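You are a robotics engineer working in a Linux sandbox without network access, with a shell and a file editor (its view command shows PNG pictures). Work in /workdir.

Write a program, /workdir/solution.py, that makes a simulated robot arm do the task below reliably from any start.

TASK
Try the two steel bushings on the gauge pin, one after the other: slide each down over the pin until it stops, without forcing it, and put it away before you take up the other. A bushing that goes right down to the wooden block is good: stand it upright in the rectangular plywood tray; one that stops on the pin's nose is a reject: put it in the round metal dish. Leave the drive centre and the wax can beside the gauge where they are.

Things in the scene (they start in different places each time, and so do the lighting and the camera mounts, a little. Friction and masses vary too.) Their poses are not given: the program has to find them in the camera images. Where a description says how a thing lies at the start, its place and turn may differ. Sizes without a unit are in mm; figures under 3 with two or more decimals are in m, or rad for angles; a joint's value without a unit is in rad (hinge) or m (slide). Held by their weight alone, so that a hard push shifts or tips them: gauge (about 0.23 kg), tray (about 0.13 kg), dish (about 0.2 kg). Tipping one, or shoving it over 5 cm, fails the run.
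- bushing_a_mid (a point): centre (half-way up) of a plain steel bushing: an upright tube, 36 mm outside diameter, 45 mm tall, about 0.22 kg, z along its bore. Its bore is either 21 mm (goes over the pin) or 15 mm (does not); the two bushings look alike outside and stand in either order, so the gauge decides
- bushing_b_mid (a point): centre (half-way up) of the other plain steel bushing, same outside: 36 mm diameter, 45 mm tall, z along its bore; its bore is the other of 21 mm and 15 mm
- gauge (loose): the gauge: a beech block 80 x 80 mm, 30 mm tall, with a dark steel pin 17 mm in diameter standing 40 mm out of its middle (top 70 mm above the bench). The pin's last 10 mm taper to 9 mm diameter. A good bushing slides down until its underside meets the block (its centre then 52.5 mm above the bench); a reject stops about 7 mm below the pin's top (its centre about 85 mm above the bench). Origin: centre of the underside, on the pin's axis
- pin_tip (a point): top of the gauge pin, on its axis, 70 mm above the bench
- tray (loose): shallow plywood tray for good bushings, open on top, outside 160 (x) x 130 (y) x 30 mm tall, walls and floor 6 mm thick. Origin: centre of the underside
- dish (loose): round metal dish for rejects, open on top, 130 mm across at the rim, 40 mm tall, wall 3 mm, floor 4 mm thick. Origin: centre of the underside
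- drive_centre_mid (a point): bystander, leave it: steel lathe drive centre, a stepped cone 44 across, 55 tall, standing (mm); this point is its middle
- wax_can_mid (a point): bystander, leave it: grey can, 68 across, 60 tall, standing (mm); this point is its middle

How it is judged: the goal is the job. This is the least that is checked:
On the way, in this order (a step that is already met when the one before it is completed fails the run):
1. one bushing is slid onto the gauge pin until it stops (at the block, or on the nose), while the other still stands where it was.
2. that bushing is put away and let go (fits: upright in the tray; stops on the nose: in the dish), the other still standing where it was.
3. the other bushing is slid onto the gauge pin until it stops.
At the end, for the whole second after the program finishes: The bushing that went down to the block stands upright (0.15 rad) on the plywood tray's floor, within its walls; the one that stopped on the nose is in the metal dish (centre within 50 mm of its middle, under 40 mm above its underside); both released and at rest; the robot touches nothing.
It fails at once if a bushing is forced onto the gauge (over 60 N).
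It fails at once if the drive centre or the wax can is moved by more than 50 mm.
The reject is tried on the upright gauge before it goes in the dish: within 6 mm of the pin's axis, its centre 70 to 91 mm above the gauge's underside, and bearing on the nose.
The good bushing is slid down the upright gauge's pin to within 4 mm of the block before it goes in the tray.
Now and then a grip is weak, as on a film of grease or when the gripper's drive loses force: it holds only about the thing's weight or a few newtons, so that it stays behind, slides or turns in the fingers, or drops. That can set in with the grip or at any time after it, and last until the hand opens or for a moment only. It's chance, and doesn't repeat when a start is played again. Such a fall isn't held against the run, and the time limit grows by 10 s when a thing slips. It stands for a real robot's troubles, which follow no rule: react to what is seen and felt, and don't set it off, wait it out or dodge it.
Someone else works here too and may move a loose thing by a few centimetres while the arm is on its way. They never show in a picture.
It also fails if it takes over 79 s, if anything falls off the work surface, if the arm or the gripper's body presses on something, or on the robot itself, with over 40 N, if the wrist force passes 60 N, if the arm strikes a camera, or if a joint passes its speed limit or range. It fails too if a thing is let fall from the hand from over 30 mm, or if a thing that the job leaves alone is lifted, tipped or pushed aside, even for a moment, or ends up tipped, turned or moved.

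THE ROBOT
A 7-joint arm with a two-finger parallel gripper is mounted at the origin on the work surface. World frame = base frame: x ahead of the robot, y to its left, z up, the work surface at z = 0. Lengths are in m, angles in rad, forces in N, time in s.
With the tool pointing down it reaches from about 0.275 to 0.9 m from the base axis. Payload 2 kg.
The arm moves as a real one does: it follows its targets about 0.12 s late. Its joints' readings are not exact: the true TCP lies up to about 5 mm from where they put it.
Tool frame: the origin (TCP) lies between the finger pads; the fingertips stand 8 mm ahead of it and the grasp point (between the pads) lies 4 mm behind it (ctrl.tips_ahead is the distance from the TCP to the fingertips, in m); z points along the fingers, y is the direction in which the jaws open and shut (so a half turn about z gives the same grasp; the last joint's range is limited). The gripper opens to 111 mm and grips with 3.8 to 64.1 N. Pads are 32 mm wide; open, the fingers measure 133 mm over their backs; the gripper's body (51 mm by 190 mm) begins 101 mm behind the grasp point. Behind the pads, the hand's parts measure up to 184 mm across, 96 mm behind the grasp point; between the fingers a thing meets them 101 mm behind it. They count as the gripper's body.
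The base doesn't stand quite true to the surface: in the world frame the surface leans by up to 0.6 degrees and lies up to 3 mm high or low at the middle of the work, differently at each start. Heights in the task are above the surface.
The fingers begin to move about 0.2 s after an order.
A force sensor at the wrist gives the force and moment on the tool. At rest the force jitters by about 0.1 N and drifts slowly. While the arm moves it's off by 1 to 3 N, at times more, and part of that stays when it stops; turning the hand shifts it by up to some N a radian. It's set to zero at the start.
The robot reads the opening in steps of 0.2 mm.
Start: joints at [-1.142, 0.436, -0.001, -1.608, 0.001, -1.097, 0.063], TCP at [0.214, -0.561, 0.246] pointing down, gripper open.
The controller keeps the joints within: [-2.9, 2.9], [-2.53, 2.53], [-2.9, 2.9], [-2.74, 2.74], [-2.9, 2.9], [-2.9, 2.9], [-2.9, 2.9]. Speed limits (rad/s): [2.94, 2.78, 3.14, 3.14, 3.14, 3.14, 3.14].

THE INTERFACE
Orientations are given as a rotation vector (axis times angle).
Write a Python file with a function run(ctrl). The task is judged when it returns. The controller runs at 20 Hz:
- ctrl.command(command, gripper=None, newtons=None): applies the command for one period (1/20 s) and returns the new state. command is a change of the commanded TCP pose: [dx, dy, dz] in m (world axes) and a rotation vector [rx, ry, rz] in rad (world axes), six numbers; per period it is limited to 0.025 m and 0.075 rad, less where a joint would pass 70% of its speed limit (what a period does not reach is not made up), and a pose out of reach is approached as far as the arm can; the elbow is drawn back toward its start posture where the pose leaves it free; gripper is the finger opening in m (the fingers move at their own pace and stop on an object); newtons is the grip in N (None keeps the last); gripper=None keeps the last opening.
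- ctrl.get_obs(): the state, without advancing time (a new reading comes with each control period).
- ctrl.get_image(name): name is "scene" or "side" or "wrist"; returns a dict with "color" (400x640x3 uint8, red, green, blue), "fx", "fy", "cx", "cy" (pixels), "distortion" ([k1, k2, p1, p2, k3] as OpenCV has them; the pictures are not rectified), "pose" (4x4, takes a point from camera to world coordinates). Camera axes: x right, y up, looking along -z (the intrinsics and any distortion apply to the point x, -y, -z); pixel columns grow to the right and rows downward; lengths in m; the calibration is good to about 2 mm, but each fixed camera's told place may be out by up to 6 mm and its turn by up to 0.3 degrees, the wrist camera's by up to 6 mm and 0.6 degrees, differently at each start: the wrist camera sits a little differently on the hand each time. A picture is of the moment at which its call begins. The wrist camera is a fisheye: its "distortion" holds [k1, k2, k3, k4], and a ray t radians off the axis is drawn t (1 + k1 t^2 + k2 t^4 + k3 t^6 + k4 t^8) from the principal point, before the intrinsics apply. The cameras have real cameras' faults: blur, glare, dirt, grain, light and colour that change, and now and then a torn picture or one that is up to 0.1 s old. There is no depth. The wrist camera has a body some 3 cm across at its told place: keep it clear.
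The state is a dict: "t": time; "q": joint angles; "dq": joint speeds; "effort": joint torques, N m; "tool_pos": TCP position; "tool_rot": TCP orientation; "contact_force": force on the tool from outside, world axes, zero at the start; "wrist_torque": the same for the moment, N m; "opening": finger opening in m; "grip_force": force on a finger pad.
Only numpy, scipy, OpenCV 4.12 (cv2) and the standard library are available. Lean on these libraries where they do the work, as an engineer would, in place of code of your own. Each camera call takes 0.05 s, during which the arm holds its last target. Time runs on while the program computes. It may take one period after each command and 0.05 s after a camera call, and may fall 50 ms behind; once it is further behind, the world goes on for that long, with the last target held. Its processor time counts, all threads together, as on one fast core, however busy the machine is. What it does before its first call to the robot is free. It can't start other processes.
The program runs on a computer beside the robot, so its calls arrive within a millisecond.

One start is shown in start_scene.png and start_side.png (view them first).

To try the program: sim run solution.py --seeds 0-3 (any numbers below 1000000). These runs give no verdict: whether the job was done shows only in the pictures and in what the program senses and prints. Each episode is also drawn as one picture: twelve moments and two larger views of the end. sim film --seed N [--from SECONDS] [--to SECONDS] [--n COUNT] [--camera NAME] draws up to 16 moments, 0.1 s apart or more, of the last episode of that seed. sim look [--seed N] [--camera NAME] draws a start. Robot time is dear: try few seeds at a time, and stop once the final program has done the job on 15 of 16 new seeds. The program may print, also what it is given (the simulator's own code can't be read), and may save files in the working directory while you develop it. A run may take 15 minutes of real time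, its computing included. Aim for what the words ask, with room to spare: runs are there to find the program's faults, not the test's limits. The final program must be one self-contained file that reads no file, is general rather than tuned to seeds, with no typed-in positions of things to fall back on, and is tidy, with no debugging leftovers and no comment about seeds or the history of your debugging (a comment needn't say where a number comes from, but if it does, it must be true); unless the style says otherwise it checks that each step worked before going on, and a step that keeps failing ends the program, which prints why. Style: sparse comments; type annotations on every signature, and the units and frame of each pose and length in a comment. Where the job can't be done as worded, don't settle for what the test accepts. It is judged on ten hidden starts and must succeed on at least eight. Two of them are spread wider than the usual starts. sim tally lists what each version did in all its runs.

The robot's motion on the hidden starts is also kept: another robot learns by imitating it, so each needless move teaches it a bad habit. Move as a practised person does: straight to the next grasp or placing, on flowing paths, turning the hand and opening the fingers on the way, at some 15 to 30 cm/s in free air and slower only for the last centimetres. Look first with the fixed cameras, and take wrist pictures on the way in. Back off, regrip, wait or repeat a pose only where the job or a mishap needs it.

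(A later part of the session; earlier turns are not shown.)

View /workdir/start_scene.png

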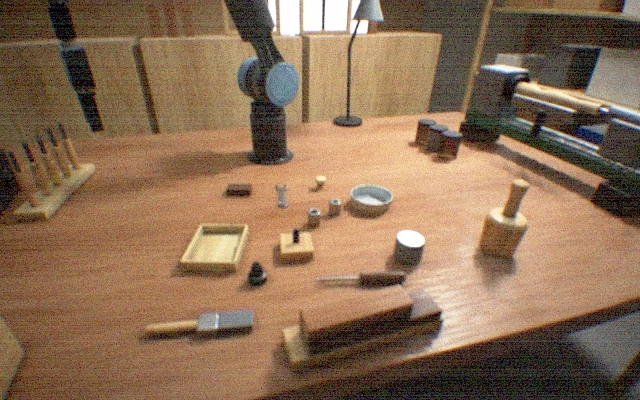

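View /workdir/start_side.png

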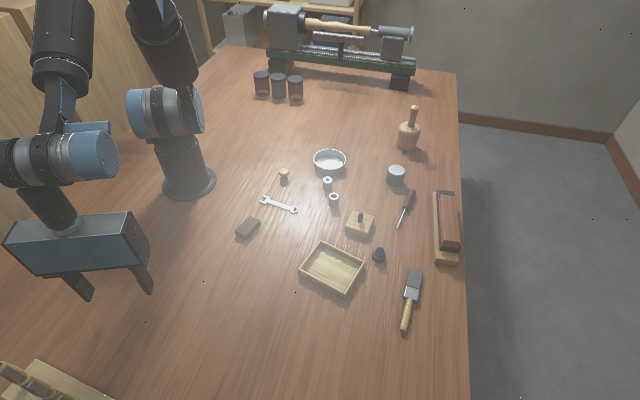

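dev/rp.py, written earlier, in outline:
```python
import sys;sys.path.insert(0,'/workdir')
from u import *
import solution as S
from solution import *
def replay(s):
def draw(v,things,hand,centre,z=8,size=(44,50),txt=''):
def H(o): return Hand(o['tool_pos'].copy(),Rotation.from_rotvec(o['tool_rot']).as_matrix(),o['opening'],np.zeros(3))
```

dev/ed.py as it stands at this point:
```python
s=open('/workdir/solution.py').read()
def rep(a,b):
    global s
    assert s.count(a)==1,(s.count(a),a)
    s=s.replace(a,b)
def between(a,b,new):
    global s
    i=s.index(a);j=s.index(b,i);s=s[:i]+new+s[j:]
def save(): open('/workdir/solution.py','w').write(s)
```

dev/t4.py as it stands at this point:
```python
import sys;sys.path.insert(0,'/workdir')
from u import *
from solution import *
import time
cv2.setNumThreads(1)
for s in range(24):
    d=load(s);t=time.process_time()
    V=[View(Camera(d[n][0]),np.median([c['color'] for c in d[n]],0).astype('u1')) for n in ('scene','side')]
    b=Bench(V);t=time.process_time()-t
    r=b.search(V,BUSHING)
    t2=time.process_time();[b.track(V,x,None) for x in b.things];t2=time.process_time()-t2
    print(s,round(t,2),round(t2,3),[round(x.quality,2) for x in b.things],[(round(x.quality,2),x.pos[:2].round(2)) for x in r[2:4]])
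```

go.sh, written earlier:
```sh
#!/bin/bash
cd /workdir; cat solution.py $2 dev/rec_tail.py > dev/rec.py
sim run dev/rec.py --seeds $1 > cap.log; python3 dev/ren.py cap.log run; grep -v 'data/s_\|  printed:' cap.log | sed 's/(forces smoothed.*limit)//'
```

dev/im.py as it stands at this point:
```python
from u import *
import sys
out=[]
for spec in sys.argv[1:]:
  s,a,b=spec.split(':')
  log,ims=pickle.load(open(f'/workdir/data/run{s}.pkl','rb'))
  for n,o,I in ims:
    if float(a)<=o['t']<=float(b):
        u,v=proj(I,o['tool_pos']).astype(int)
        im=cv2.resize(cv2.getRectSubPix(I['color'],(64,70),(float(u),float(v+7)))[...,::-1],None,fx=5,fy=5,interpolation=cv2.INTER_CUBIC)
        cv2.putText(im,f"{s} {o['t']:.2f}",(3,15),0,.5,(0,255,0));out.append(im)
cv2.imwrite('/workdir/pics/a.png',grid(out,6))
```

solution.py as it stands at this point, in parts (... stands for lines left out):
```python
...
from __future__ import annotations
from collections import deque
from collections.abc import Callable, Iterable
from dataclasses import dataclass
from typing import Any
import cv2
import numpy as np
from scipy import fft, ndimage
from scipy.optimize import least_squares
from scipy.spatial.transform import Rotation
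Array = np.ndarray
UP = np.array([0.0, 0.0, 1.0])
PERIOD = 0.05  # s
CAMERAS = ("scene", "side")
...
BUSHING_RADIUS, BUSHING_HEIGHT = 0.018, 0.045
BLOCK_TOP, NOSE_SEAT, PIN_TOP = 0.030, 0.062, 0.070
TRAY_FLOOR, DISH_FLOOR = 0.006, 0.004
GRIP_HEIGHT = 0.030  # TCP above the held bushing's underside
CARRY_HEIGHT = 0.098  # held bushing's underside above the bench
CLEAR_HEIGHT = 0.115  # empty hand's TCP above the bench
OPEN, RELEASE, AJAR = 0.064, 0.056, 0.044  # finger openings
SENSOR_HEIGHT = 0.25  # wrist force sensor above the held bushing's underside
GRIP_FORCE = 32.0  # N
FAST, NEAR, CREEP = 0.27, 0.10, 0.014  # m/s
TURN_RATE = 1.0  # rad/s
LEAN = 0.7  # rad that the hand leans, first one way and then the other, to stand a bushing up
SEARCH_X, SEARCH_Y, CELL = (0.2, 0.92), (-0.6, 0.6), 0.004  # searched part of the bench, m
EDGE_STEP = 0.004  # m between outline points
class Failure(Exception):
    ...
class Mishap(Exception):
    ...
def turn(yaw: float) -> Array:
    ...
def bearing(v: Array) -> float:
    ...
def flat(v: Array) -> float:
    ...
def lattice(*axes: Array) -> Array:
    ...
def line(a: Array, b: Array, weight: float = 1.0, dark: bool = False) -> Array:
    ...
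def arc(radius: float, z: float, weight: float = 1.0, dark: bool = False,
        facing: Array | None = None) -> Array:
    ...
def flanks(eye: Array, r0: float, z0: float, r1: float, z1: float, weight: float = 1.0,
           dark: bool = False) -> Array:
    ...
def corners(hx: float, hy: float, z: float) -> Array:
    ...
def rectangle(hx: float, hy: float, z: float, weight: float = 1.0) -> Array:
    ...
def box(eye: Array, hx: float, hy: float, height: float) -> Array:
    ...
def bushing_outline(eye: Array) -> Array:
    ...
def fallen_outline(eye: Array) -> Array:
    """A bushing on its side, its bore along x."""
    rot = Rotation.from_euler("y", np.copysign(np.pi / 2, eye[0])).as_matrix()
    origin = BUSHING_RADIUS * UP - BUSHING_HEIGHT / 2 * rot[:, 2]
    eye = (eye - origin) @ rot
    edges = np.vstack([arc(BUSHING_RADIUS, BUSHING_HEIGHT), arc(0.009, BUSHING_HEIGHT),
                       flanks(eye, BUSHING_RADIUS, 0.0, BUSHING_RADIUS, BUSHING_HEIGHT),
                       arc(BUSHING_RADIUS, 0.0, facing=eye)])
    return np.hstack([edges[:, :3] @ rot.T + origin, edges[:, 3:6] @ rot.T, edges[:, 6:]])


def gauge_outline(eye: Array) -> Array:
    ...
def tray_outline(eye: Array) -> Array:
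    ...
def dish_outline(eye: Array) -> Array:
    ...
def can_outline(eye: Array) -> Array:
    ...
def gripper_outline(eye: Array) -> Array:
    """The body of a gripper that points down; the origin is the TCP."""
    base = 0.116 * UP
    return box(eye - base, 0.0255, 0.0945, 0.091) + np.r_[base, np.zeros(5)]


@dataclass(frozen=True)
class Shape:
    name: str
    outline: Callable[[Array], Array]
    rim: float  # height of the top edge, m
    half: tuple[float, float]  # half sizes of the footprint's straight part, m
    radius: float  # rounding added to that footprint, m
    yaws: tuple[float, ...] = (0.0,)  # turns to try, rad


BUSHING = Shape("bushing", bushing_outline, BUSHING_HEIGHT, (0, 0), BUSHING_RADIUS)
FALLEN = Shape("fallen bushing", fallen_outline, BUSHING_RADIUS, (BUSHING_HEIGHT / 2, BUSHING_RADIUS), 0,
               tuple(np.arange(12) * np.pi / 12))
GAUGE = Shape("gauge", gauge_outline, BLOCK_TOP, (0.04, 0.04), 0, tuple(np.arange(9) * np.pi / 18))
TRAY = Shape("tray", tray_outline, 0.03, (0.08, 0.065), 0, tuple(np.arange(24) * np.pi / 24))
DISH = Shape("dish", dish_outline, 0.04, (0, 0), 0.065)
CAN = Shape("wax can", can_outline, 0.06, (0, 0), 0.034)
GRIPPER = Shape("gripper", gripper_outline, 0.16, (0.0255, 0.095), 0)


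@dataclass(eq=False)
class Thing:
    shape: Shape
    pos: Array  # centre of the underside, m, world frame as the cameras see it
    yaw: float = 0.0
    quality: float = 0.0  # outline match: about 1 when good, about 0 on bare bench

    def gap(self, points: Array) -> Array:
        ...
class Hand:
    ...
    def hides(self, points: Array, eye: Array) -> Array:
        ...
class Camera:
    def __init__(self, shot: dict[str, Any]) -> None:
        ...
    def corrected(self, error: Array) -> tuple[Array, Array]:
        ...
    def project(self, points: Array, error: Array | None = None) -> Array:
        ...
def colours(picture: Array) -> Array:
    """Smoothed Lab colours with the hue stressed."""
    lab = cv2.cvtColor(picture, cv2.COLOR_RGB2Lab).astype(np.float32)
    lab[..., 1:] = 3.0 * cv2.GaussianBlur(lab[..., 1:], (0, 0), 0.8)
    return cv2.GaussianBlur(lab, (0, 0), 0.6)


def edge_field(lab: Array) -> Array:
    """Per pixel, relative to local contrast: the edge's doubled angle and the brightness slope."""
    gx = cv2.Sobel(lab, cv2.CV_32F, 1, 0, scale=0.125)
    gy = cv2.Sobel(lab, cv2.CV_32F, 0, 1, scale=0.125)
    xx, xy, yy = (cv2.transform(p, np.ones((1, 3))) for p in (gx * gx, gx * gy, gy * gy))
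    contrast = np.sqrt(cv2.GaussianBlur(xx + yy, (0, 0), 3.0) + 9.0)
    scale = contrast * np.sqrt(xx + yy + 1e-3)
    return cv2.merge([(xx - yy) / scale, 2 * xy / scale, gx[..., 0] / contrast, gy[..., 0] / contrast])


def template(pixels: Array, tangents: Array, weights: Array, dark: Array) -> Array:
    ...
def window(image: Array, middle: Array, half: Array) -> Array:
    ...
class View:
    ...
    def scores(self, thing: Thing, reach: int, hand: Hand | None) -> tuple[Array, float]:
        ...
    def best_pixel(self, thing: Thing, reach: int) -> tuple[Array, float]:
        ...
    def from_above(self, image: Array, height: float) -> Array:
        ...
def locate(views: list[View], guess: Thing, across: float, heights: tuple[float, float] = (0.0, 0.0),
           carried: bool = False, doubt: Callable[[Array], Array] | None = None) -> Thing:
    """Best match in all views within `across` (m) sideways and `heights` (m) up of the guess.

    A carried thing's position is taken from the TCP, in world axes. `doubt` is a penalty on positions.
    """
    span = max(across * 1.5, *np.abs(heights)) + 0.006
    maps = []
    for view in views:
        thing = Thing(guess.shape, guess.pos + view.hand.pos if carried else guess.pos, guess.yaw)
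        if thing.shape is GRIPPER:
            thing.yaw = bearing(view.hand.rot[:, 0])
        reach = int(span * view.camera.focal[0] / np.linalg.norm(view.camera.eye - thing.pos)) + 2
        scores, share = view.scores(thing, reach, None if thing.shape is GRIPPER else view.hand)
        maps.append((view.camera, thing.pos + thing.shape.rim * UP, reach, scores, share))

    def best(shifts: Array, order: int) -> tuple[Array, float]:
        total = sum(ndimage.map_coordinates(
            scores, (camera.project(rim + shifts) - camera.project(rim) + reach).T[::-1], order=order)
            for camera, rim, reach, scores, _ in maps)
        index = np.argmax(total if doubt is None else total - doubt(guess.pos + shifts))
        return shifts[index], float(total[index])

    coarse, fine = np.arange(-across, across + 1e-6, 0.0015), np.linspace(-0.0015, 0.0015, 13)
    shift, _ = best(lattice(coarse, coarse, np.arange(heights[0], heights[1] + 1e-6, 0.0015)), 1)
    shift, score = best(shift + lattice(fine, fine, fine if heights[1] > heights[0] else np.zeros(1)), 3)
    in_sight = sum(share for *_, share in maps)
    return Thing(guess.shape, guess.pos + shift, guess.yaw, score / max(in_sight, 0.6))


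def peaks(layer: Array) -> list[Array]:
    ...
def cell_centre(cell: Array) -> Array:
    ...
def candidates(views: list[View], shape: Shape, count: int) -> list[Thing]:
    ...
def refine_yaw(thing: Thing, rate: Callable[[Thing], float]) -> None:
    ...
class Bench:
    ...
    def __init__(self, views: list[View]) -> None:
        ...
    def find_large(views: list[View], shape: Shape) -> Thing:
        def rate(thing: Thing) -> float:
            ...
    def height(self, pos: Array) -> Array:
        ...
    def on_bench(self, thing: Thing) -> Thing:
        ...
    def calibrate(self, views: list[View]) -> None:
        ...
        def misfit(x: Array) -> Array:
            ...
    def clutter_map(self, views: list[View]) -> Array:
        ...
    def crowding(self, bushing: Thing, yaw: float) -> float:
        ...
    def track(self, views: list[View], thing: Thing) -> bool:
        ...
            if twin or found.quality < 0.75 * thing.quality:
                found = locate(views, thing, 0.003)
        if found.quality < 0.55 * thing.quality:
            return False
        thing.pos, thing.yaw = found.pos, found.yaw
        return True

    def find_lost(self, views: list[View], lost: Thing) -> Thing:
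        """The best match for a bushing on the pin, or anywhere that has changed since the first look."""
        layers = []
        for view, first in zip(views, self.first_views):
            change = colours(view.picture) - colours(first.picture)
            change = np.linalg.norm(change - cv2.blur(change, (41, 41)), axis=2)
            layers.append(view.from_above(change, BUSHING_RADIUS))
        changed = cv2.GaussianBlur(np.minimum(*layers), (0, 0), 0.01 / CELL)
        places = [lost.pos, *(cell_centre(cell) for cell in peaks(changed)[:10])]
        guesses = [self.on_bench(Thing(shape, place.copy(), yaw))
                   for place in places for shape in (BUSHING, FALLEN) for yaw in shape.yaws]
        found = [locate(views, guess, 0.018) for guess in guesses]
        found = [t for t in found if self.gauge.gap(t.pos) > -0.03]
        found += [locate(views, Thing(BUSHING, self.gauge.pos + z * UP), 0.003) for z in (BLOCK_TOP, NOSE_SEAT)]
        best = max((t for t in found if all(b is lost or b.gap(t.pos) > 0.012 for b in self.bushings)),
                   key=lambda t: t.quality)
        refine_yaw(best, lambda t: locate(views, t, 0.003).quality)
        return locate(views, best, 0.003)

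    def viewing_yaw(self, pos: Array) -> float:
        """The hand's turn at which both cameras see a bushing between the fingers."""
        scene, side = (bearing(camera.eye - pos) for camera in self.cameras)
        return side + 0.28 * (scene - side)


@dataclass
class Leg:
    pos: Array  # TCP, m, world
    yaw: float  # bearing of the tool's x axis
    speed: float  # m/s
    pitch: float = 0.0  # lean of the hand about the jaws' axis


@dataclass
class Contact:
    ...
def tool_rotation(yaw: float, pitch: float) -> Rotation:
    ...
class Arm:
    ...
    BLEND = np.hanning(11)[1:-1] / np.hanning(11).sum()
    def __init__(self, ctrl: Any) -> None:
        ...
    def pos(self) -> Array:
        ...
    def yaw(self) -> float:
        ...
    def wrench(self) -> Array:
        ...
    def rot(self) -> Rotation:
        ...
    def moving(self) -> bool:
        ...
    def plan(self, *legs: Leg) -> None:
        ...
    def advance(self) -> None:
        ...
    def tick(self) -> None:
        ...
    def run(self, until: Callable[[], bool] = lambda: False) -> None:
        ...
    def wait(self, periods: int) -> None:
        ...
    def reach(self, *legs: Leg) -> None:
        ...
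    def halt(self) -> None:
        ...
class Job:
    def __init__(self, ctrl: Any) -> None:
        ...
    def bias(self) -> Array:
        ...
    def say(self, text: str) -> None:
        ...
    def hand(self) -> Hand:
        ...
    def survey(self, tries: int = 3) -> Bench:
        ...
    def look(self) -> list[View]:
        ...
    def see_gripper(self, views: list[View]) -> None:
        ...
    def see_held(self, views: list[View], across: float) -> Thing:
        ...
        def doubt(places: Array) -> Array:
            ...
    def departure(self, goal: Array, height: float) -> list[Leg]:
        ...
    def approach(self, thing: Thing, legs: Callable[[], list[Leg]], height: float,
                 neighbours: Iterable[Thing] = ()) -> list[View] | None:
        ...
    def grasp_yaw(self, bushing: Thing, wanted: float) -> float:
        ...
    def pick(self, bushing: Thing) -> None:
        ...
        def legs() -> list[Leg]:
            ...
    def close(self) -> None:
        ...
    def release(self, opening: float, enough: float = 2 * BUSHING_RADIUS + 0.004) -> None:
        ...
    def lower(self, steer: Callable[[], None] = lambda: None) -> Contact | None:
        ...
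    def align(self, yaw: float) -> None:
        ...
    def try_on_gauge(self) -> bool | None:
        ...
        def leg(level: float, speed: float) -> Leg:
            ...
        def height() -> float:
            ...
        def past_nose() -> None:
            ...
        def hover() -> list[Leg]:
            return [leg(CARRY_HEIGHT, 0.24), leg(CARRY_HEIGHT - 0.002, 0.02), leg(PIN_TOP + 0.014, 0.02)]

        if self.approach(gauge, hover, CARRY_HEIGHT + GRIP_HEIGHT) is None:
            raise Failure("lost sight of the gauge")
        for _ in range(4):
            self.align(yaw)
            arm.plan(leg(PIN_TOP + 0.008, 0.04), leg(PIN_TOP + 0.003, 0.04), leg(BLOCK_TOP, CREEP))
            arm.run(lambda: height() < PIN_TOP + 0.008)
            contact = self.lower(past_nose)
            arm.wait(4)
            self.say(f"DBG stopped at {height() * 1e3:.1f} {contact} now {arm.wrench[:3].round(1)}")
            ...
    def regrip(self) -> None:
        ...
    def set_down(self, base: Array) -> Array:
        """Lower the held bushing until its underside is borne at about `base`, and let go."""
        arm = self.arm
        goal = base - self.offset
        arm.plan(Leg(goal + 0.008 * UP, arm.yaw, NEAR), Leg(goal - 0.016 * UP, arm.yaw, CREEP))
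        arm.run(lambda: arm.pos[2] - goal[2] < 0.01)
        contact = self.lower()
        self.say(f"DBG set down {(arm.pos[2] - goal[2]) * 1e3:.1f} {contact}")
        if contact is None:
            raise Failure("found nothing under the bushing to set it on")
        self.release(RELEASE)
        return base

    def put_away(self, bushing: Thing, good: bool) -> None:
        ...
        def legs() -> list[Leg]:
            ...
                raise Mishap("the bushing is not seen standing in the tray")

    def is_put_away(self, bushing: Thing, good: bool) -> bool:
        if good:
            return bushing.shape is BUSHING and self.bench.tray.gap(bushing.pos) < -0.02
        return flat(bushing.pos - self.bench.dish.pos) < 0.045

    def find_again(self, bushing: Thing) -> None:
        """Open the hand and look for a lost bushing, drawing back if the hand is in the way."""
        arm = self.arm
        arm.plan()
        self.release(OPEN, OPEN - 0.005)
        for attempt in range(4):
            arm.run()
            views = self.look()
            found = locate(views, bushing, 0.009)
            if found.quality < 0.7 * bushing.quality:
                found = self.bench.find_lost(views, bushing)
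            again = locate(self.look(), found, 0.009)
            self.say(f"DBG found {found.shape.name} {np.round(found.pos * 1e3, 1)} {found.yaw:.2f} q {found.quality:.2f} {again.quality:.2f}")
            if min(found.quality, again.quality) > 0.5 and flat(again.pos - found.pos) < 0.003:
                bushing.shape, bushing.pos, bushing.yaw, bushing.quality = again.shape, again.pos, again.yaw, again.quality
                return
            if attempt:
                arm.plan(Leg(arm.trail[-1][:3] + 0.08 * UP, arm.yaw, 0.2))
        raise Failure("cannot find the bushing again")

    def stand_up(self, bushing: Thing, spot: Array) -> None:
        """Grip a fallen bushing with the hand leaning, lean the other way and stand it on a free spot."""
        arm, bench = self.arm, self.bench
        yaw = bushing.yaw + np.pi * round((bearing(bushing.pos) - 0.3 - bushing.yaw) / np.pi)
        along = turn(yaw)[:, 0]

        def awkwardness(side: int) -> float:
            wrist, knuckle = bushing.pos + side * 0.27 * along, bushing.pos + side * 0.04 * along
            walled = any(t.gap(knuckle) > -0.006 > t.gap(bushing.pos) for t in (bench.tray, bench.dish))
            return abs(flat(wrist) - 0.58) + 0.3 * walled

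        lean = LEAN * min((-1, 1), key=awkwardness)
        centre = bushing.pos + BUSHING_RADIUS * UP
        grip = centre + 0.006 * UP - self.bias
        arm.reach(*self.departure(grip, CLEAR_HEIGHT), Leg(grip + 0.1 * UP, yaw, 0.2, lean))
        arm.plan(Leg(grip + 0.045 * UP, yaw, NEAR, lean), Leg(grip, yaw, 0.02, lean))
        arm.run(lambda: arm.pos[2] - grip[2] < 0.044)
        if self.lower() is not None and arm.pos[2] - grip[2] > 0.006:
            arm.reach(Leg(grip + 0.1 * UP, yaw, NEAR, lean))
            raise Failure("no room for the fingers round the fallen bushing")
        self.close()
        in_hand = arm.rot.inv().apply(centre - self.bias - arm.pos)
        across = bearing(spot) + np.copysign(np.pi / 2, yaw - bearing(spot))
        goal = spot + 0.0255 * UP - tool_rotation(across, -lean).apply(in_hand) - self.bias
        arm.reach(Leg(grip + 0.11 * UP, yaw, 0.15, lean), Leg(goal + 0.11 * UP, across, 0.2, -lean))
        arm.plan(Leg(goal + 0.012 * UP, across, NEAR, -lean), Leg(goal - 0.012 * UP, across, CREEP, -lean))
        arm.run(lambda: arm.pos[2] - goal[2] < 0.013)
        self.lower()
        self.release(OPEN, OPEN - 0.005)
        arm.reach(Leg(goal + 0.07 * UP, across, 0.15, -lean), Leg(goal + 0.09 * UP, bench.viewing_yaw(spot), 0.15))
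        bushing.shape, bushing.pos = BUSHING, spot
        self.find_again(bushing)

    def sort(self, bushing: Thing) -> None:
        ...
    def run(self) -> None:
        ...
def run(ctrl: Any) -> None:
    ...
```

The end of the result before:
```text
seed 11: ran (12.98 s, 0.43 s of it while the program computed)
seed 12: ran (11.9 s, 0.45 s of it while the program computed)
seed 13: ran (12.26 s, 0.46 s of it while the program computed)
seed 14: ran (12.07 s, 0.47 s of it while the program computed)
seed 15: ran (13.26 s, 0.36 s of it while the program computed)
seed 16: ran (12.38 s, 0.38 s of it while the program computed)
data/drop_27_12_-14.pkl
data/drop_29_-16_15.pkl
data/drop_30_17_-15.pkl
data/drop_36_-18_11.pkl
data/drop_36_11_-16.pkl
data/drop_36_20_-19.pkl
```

```bash
cd /workdir; cat > dev/lost.py <<'E'
from rp import *
import glob,time
out=[]
cases=[]
for s in range(11,17):
    b,looks,log=replay(s)
    f=min(glob.glob('data/drop_*'),key=lambda f:np.abs(np.array(f[10:-4].split('_'),float)-50*np.array([b.gauge.pos[0],b.tray.pos[1],b.dish.pos[1]])).sum())
    res=pickle.load(open(f,'rb'))
    for pos,vs,w in res:
        V=[View(c,p,Hand(**h)) for c,(p,h) in zip(b.cameras,vs)]
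        lost=min(b.bushings,key=lambda t:flat(t.pos-pos))
        t0=time.process_time();r=b.find_lost(V,lost);t0=time.process_time()-t0
        lost.pos=r.pos;lost.shape=r.shape;lost.yaw=r.yaw
        print(s,r.shape.name,r.pos,round(r.yaw,2),round(r.quality,2),round(t0,2))
        out+=[draw(v,[r],v.hand,r.pos,z=4,size=(76,60),txt=f'{s} {r.quality:.2f}') for v in V]
b,looks,log=replay(10);V=looks[-1][1];lost=max(b.bushings,key=lambda t:t.pos[1]);r=b.find_lost(V,lost)
out+=[draw(v,[r],v.hand,r.pos,z=4,size=(76,60),txt=f'10 {r.quality:.2f}') for v in V]
cv2.imwrite('pics/a.png',grid(out,6))
E
python3 dev/lost.py
```

View /workdir/pics/a.png

```text
11 fallen bushing [ 0.5155 -0.1195  0.0005] 0.47 0.7 1.12
11 bushing [ 0.4545 -0.2422  0.0009] 0.0 0.91 1.08
12 fallen bushing [ 0.4148 -0.16   -0.0004] 0.51 0.83 1.06
12 bushing [0.5575 0.2248 0.0046] 0.0 0.61 1.03
13 fallen bushing [ 0.566  -0.1087 -0.0019] 0.02 0.72 1.11
13 fallen bushing [0.4153 0.3618 0.008 ] 2.14 0.54 1.04
14 bushing [ 0.4458 -0.1502 -0.0014] 0.0 0.91 1.06
14 bushing [0.5988 0.2043 0.0058] 0.0 0.82 1.04
15 fallen bushing [ 0.443   0.2423 -0.0007] 0.1 0.58 1.1
15 fallen bushing [ 0.5363 -0.023  -0.0011] 1.27 0.72 1.04
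16 bushing [ 0.4843 -0.1392 -0.0019] 0.0 0.8 1.12
16 fallen bushing [ 0.3593  0.1048 -0.0013] 0.25 0.46 0.99
```

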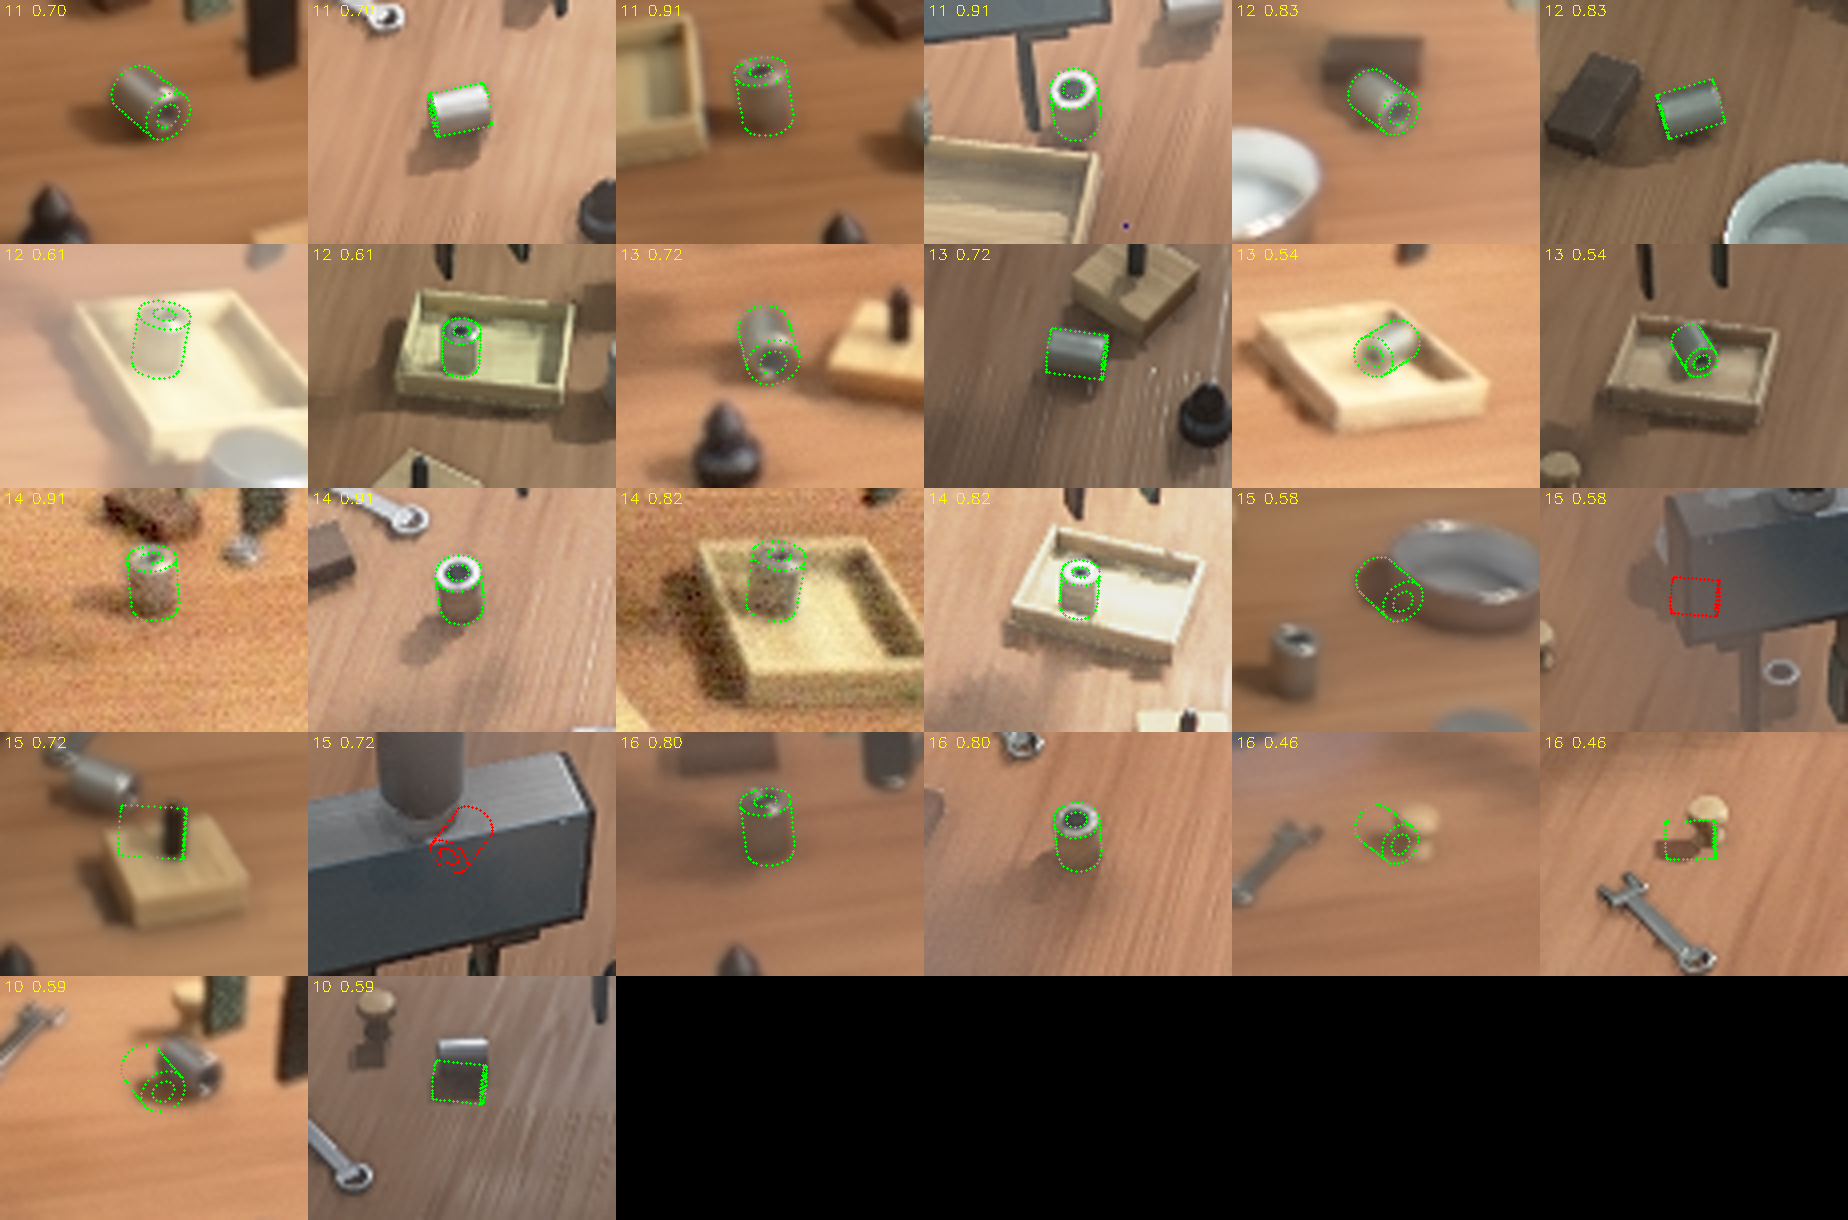

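```bash
cd /workdir/dev; python3 - <<'E'
from ed import *
rep("arc(BUSHING_RADIUS, BUSHING_HEIGHT), arc(0.009, BUSHING_HEIGHT),","arc(BUSHING_RADIUS, BUSHING_HEIGHT), arc(0.008, BUSHING_HEIGHT, 1.5, dark=True),")
rep("fallen_outline, BUSHING_RADIUS,","fallen_outline, 0.03,")
rep("about 0 on bare bench\n","about 0 on bare bench\n    in_sight: float = 1.0  # share of the outline that the hand did not hide\n")
rep('''    in_sight = sum(share for *_, share in maps)
    return Thing(guess.shape, guess.pos + shift, guess.yaw, score / max(in_sight, 0.6))''','''    in_sight = float(np.mean([share for *_, share in maps]))
    return Thing(guess.shape, guess.pos + shift, guess.yaw, score / len(maps) / max(in_sight, 0.3), in_sight)''')
between("    def find_lost(","    def viewing_yaw",'''    def find_lost(self, views: list[View], lost: Thing) -> Thing:
        """The best match for a bushing on the pin, or wherever steel has turned up since the first look."""
        steel = [new_steel(view.picture, first.picture) for view, first in zip(views, self.first_views)]

        def support(shape: Shape, places: Array) -> Array:
            tops = places + shape.rim * UP
            return 0.3 * sum(ndimage.map_coordinates(layer, view.camera.project(tops).T[::-1], order=1)
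                             * ~view.hand.hides(tops[:1], view.camera.eye) for view, layer in zip(views, steel))

        def match(guess: Thing, across: float) -> Thing:
            return locate(views, guess, across, doubt=lambda places: -support(guess.shape, places))

        def rate(thing: Thing) -> float:
            return thing.quality * thing.in_sight + support(thing.shape, thing.pos[None])[0] / 2

        both = np.prod([view.from_above(layer, FALLEN.rim) + 0.1 for view, layer in zip(views, steel)], axis=0)
        places = [cell_centre(cell) for cell in peaks(both)[:25]]
        places = [p for p in places if not any(v.hand.hides(p[None] + FALLEN.rim * UP, v.camera.eye)[0] for v in views)]
        found = [match(self.on_bench(Thing(shape, place.copy(), yaw)), 0.018)
                 for place in places[:6] for shape in (BUSHING, FALLEN) for yaw in shape.yaws]
        found = [t for t in found if self.gauge.gap(t.pos) > -0.03]
        found += [match(Thing(BUSHING, self.gauge.pos + z * UP), 0.003) for z in (BLOCK_TOP, NOSE_SEAT)]
        best = max((t for t in found if all(b is lost or b.gap(t.pos) > 0.012 for b in self.bushings)), key=rate)
        refine_yaw(best, lambda t: match(t, 0.003).quality)
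        best = match(best, 0.003)
        self.dbg = rate(best)  # DBG
        return best

''')
rep('''def edge_field(''','''def new_steel(picture: Array, earlier: Array) -> Array:
    """0 to 1 per pixel: it has changed since the earlier picture, and from wood colour towards grey."""
    def warmth(image: Array) -> Array:
        red, _, blue = cv2.split(cv2.GaussianBlur(image.astype(np.float32), (0, 0), 1.2))
        return (red - blue) / (red + blue + 20)

    change, greying = colours(picture) - colours(earlier), warmth(earlier) - warmth(picture)
    change = np.linalg.norm(change - cv2.blur(change, (61, 61)), axis=2)
    steel = 0.35 * np.clip(change / 40, 0, 1) + 0.65 * np.clip((greying - np.median(greying)) / 0.12, 0, 1)
    return cv2.GaussianBlur(steel, (0, 0), 1.5)


def edge_field(''')
save()
E
cd ..; sed -i "s/round(t0,2))/round(t0,2),round(b.dbg,2),round(r.in_sight,2))/" dev/lost.py; python3 dev/lost.py
```

View /workdir/pics/a.png

```text
11 fallen bushing [ 0.5138 -0.1197  0.0006] 0.61 0.66 0.39 0.94 1.0
11 bushing [ 0.4545 -0.2422  0.0009] 0.0 0.91 0.68 1.21 1.0
12 fallen bushing [ 0.414  -0.1597 -0.0005] 0.55 0.7 0.67 0.82 1.0
12 bushing [0.5575 0.2248 0.0045] 0.0 0.61 0.68 0.83 1.0
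13 fallen bushing [ 0.566  -0.1085 -0.002 ] 0.02 0.63 0.34 0.93 1.0
13 fallen bushing [0.4153 0.362  0.0082] 2.14 0.58 0.7 0.87 1.0
14 bushing [ 0.4458 -0.1502 -0.0014] 0.0 0.91 0.43 1.21 1.0
14 bushing [0.5988 0.2043 0.0058] 0.0 0.82 0.73 1.04 1.0
15 fallen bushing [ 0.4678 -0.0417 -0.0014] 0.88 0.48 0.76 0.77 1.0
15 fallen bushing [ 0.507  -0.2335 -0.0018] 0.26 0.52 0.79 0.63 0.94
16 bushing [ 0.4843 -0.1392 -0.0019] 0.0 0.8 0.63 1.09 1.0
16 fallen bushing [0.4365 0.4375 0.0062] 1.33 0.34 0.71 0.63 1.0
```

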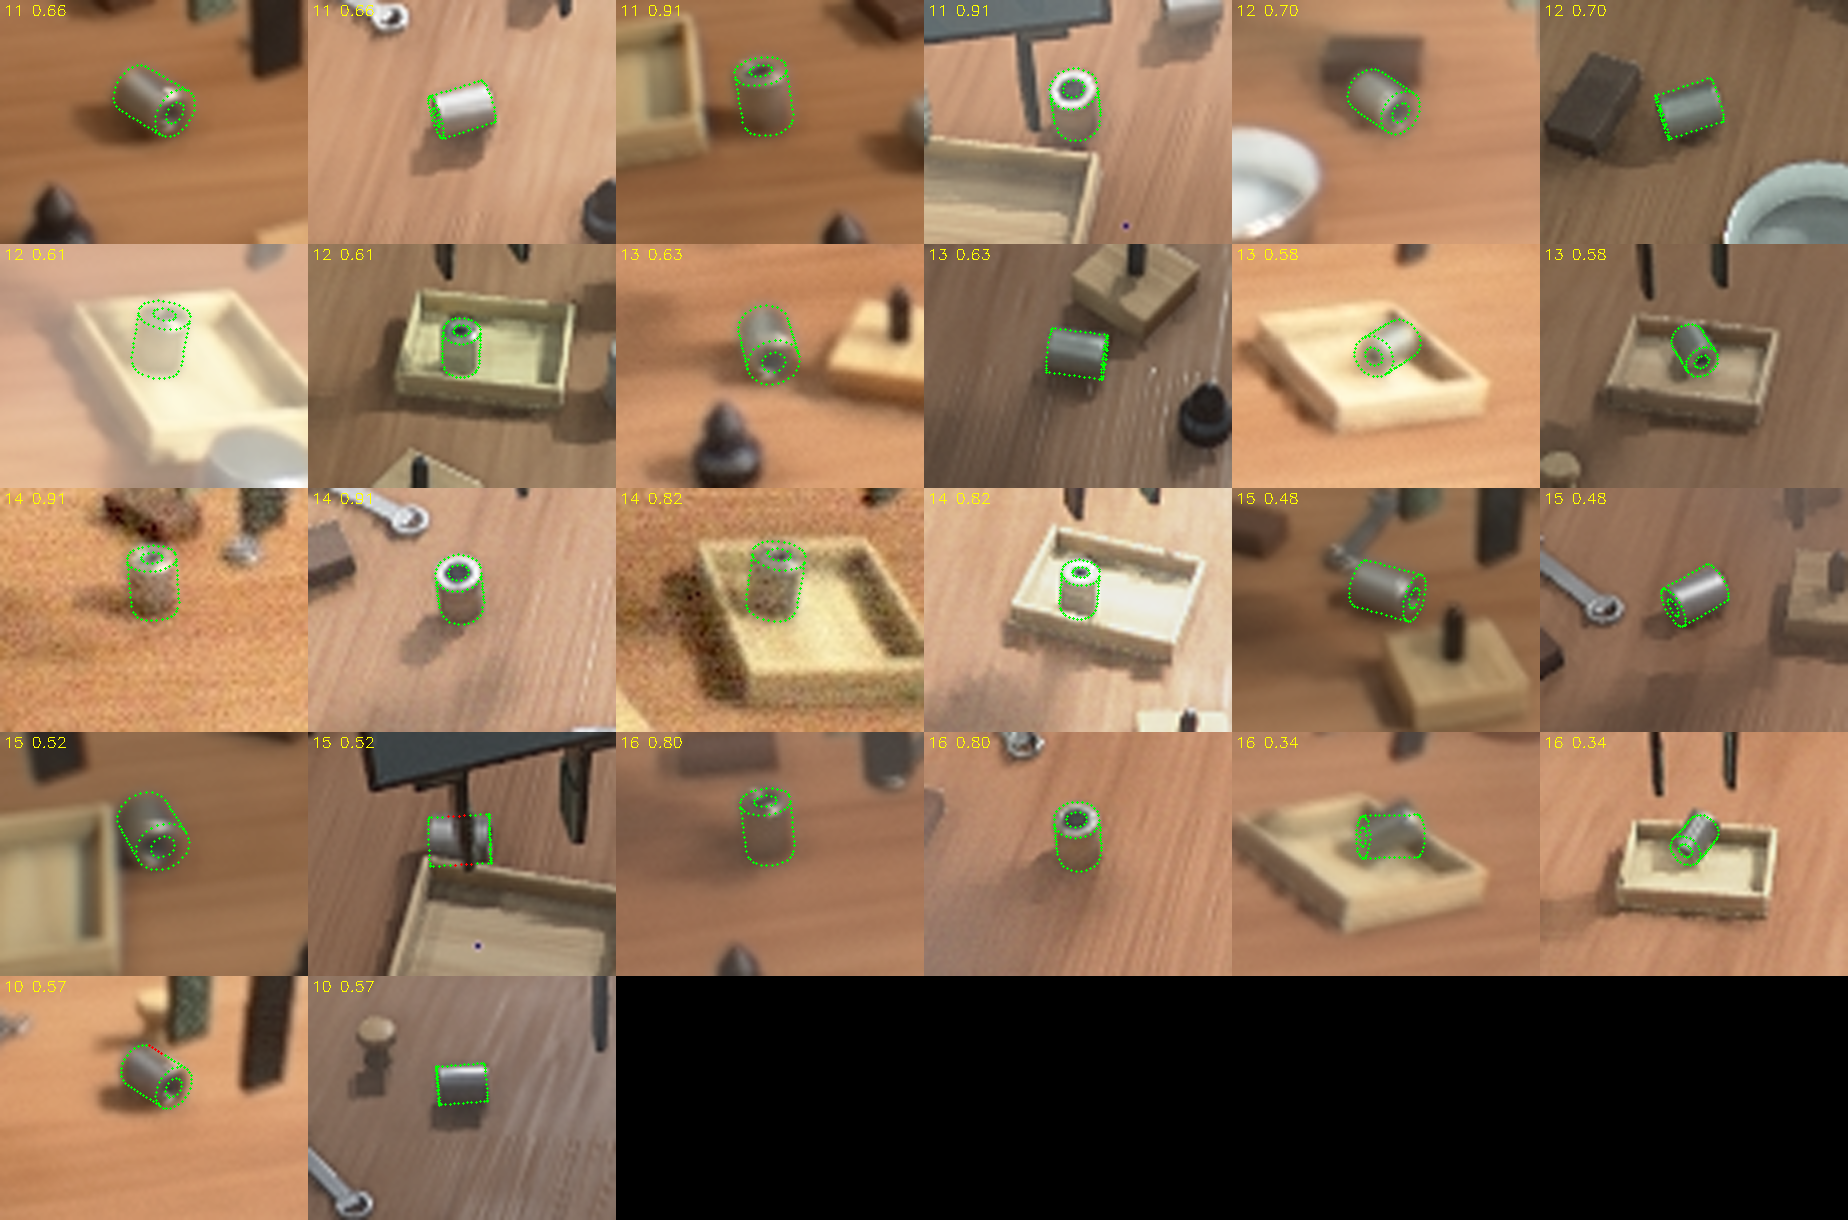

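```bash
cd /workdir/dev; python3 - <<'E'
from ed import *
rep('''        self.dbg = rate(best)  # DBG
        return best
''','''        return best if rate(best) > 0.6 else None
''')
rep("lost: Thing) -> Thing:","lost: Thing) -> Thing | None:")
between("    def find_again(","    def stand_up",'''    def find_again(self, bushing: Thing) -> None:
        """Open the hand and look for a lost bushing until it is seen at rest, rising if it is not seen."""
        arm = self.arm
        arm.plan()
        self.release(OPEN, OPEN - 0.005)
        for _ in range(4):
            arm.run()
            views = self.look()
            found: Thing | None = locate(views, bushing, 0.009)
            if found.quality < 0.75 * bushing.quality or found.in_sight < 0.4:
                found = self.bench.find_lost(views, bushing)
            if found is None:
                arm.plan(Leg(arm.trail[-1][:3] + 0.07 * UP, arm.yaw, 0.2))
                continue
            self.say(f"DBG found {found.shape.name} {np.round(found.pos * 1e3, 1)} {found.yaw:.2f} q {found.quality:.2f}")
            again = locate(self.look(), found, 0.0045)
            if again.quality > 0.75 * found.quality and flat(again.pos - found.pos) < 0.003:
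                bushing.shape, bushing.pos, bushing.yaw = found.shape, found.pos, found.yaw
                bushing.quality = found.quality
                return
        raise Failure("cannot find the bushing again")

''')
rep("        arm.reach(*self.departure(grip, CLEAR_HEIGHT)","        arm.opening = RELEASE\n        arm.reach(*self.departure(grip, CLEAR_HEIGHT)")
rep("        bushing.shape, bushing.pos = BUSHING, spot\n","        bushing.shape, bushing.pos, bushing.quality = BUSHING, spot, 0.8\n")
rep('''self.say(f"DBG stopped at {height() * 1e3:.1f} {contact} now {arm.wrench[:3].round(1)}")''','''self.say(f"DBG stopped at {height() * 1e3:.1f} {contact and list(vars(contact).values())} now {arm.wrench[2]:.1f}".replace("array", ""))''')
rep('''{(arm.pos[2] - goal[2]) * 1e3:.1f} {contact}")''','''{(arm.pos[2] - goal[2]) * 1e3:.1f} {contact and contact.gave}")''')
save()
E
cd ..; cat > dev/t4.py <<'E'
from rp import *
import time
for s in range(24):
    d=load(s);t=time.process_time()
    V=[View(Camera(d[n][0]),np.median([c['color'] for c in d[n]],0).astype('u1'),H(d['obs'])) for n in ('scene','side')]
    b=Bench(V)
    r=sorted([round(locate(V,b.on_bench(g),.009).quality,2) for g in candidates(V,BUSHING,8)])[::-1]
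    print(s,r[:3],end=' | ')
E
python3 dev/t4.py; echo; dev/go.sh 17-24 | grep -v 'drawn\|DBG picked\|DBG gauge'
```

```text
0 [0.96, 0.89, 0.5] | 1 [0.85, 0.7, 0.44] | 2 [0.89, 0.79, 0.44] | 3 [0.98, 0.97, 0.51] | 4 [0.99, 0.88, 0.47] | 5 [0.92, 0.83, 0.45] | 6 [0.99, 0.86, 0.48] | 7 [0.96, 0.71, 0.48] | 8 [0.99, 0.9, 0.47] | 9 [0.99, 0.95, 0.49] | 10 [1.0, 1.0, 0.53] | 11 [1.01, 0.92, 0.47] | 12 [0.94, 0.74, 0.34] | 13 [0.94, 0.92, 0.46] | 14 [0.96, 0.86, 0.45] | 15 [0.95, 0.94, 0.57] | 16 [0.87, 0.87, 0.48] | 17 [1.02, 0.91, 0.53] | 18 [0.93, 0.8, 0.35] | 19 [0.95, 0.94, 0.43] | 20 [0.99, 0.93, 0.56] | 21 [0.9, 0.87, 0.52] | 22 [0.98, 0.95, 0.51] | 23 [0.96, 0.89, 0.43] | 
seed 17: ran (27.36 s, 0.46 s of it while the program computed)
  peaks : {'wrist_N': 21.42, 'joint_speed': 0.25}
      8.1 s  DBG stopped at 60.5 [([-3.1,  1.8, 13. ]), ([-2.9,  1.8,  0. ]), np.False_] now 11.4
      8.1 s  reject: stopped on the nose
     10.4 s  DBG held [3.8 0.2 0.3] q 0.91
     11.8 s  DBG set down -1.0 False
     21.3 s  DBG stopped at 29.3 [([-3.2,  2.5, 25. ]), ([-3.1,  1.9,  0. ]), np.False_] now 11.7
     21.3 s  good: down to the block
     23.8 s  DBG held [-1.8 -1.5 -0.2] q 0.87
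     24.9 s  DBG set down 2.6 False
     25.7 s  DBG placed q 0.81 of 1.02
     26.1 s  both bushings are sorted
seed 18: ran (26.92 s, 0.42 s of it while the program computed)
  peaks : {'wrist_N': 24.28, 'joint_speed': 0.36}; upsets: ['bushing_a was moved 35 mm at 2.8 s']
      3.6 s  following a shift at the bushing
     10.0 s  DBG stopped at 28.7 [([-0.5,  1.6, 10.4]), ([0.3, 1.2, 0. ]), np.False_] now 13.1
     10.0 s  good: down to the block
     11.4 s  DBG held [ 0.8 -0.3 -0.5] q 0.46
     12.6 s  DBG set down 0.4 False
     13.4 s  DBG placed q 0.48 of 0.93
     21.1 s  DBG stopped at 59.8 [([-1.8,  0.6, 13.1]), ([-2. ,  0.7,  0. ]), np.False_] now 9.2
     21.1 s  reject: stopped on the nose
     23.4 s  DBG held [-0.5  0.  -1. ] q 0.35
     24.6 s  DBG set down 1.1 False
     25.6 s  both bushings are sorted
seed 19: ran (27.47 s, 0.52 s of it while the program computed)
  peaks : {'wrist_N': 33.42, 'joint_speed': 0.29}
     10.1 s  DBG stopped at 29.9 [([-2.6,  0.6, 17.6]), ([-2.5,  0.7,  0. ]), np.False_] now 11.2
     10.1 s  good: down to the block
     13.2 s  DBG held [5.3 0.2 0. ] q 0.80
     14.5 s  DBG set down -0.6 False
     15.3 s  DBG placed q 0.71 of 0.95
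     22.3 s  DBG stopped at 60.6 [([-1.7,  0.3, 11.4]), ([-1.9,  0.4,  0. ]), np.False_] now 9.2
     22.3 s  reject: stopped on the nose
     23.9 s  DBG held [-0.5 -1.5 -0.7] q 0.81
     25.1 s  DBG set down 0.4 False
     26.2 s  both bushings are sorted
seed 20: ran (25.42 s, 0.68 s of it while the program computed)
  peaks : {'wrist_N': 27.94, 'joint_speed': 0.42}; upsets: ['bushing_a was moved 26 mm at 2.1 s']
      2.6 s  following a shift at the bushing
     10.1 s  DBG stopped at 29.6 [([-2.2,  0.7, 13. ]), ([-1.5,  0.8,  0. ]), np.False_] now 10.4
     10.1 s  good: down to the block
     12.5 s  DBG held [-0.8 -3.5 -0.7] q 0.73
     13.5 s  DBG set down 3.1 False
     14.3 s  DBG placed q 0.74 of 0.93
     20.3 s  DBG stopped at 60.1 [([-1.9,  1. , 10.8]), ([-1.7,  1. ,  0. ]), np.False_] now 12.1
     20.3 s  reject: stopped on the nose
     21.7 s  DBG held [2.  0.5 0. ] q 1.00
     23.0 s  DBG set down -0.6 False
     24.1 s  both bushings are sorted
seed 21: ran (25.27 s, 0.42 s of it while the program computed)
  peaks : {'wrist_N': 23.6, 'joint_speed': 0.23}
      8.1 s  DBG stopped at 59.8 [([-1.5,  1.2,  9.9]), ([-1.5,  0.5,  0. ]), np.False_] now 10.2
      8.1 s  reject: stopped on the nose
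     10.1 s  DBG held [3.5 0.5 0.3] q 0.93
     11.3 s  DBG set down 1.5 False
     19.4 s  DBG stopped at 28.5 [([-1. ,  0.8,  9.2]), ([-1.3,  0.1,  0. ]), np.False_] now 6.6
     19.4 s  good: down to the block
     21.4 s  DBG held [-0.5 -0.5  0.3] q 0.69
     22.8 s  DBG set down -1.0 False
     23.6 s  DBG placed q 0.87 of 0.87
     24.0 s  both bushings are sorted
seed 22: ran (27.48 s, 0.33 s of it while the program computed)
  peaks : {'wrist_N': 27.25, 'joint_speed': 0.27}
      9.3 s  DBG stopped at 29.4 [([-3.7,  3.5, 31.2]), ([-3.5,  2.7,  0. ]), np.False_] now 14.4
      9.3 s  good: down to the block
     11.3 s  DBG held [ 2.  -0.3  0. ] q 0.93
     12.5 s  DBG set down 0.2 False
     13.3 s  DBG placed q 0.79 of 0.95
     20.7 s  DBG stopped at 55.1 [([-2. ,  0.5, 16.6]), ([-2.4,  0.2,  0. ]), np.True_] now 14.3
     20.9 s  DBG slid [ 0.  -0.2  5.5] q 0.82
     20.9 s  the bushing has slid in the fingers: gripping it afresh
     21.6 s  reject: stopped on the nose
     23.8 s  DBG held [-3.3 -4.2  0.3] q 0.74
     25.1 s  DBG set down -0.2 False
     26.2 s  both bushings are sorted
seed 23: ran (25.06 s, 0.66 s of it while the program computed)
  peaks : {'wrist_N': 24.3, 'joint_speed': 0.35}; upsets: ['bushing_a was moved 27 mm at 5.8 s']
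      8.2 s  DBG stopped at 59.8 [([-1.8,  0.8, 10.6]), ([-1.4,  0.7,  0. ]), np.False_] now 11.3
      8.2 s  reject: stopped on the nose
     10.1 s  DBG held [-2.   0.  -0.2] q 0.84
     11.4 s  DBG set down -1.2 False
     12.7 s  following a shift at the bushing
     19.4 s  DBG stopped at 31.0 [([-1.1,  1.4, 12.3]), ([-1.5,  1.3,  0. ]), np.False_] now 11.2
     19.4 s  good: down to the block
     21.5 s  DBG held [ 2.5 -1.3 -0.2] q 0.92
     22.6 s  DBG set down 2.2 False
     23.4 s  DBG placed q 0.75 of 0.89
     23.8 s  both bushings are sorted
seed 24: ran (24.78 s, 0.33 s of it while the program computed)
  peaks : {'wrist_N': 30.24, 'joint_speed': 0.32}; upsets: ['bushing_a was moved 35 mm at 2.2 s']
      2.6 s  following a shift at the bushing
      9.5 s  DBG stopped at 28.6 [([-4.3,  1.2, 24.9]), ([-3.1,  1.6,  0. ]), np.False_] now 15.2
      9.5 s  good: down to the block
     11.7 s  DBG held [-2.5 -2.5 -0.7] q 0.75
     12.8 s  DBG set down 1.6 False
     13.6 s  DBG placed q 0.82 of 1.00
     19.6 s  DBG stopped at 59.6 [([-2.4,  1.2, 13.7]), ([-2.6,  1.4,  0. ]), np.False_] now 13.1
     19.6 s  reject: stopped on the nose
     21.1 s  DBG held [1.7 0.2 0.3] q 1.07
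     22.4 s  DBG set down -1.0 False
     23.5 s  both bushings are sorted
8 run
```

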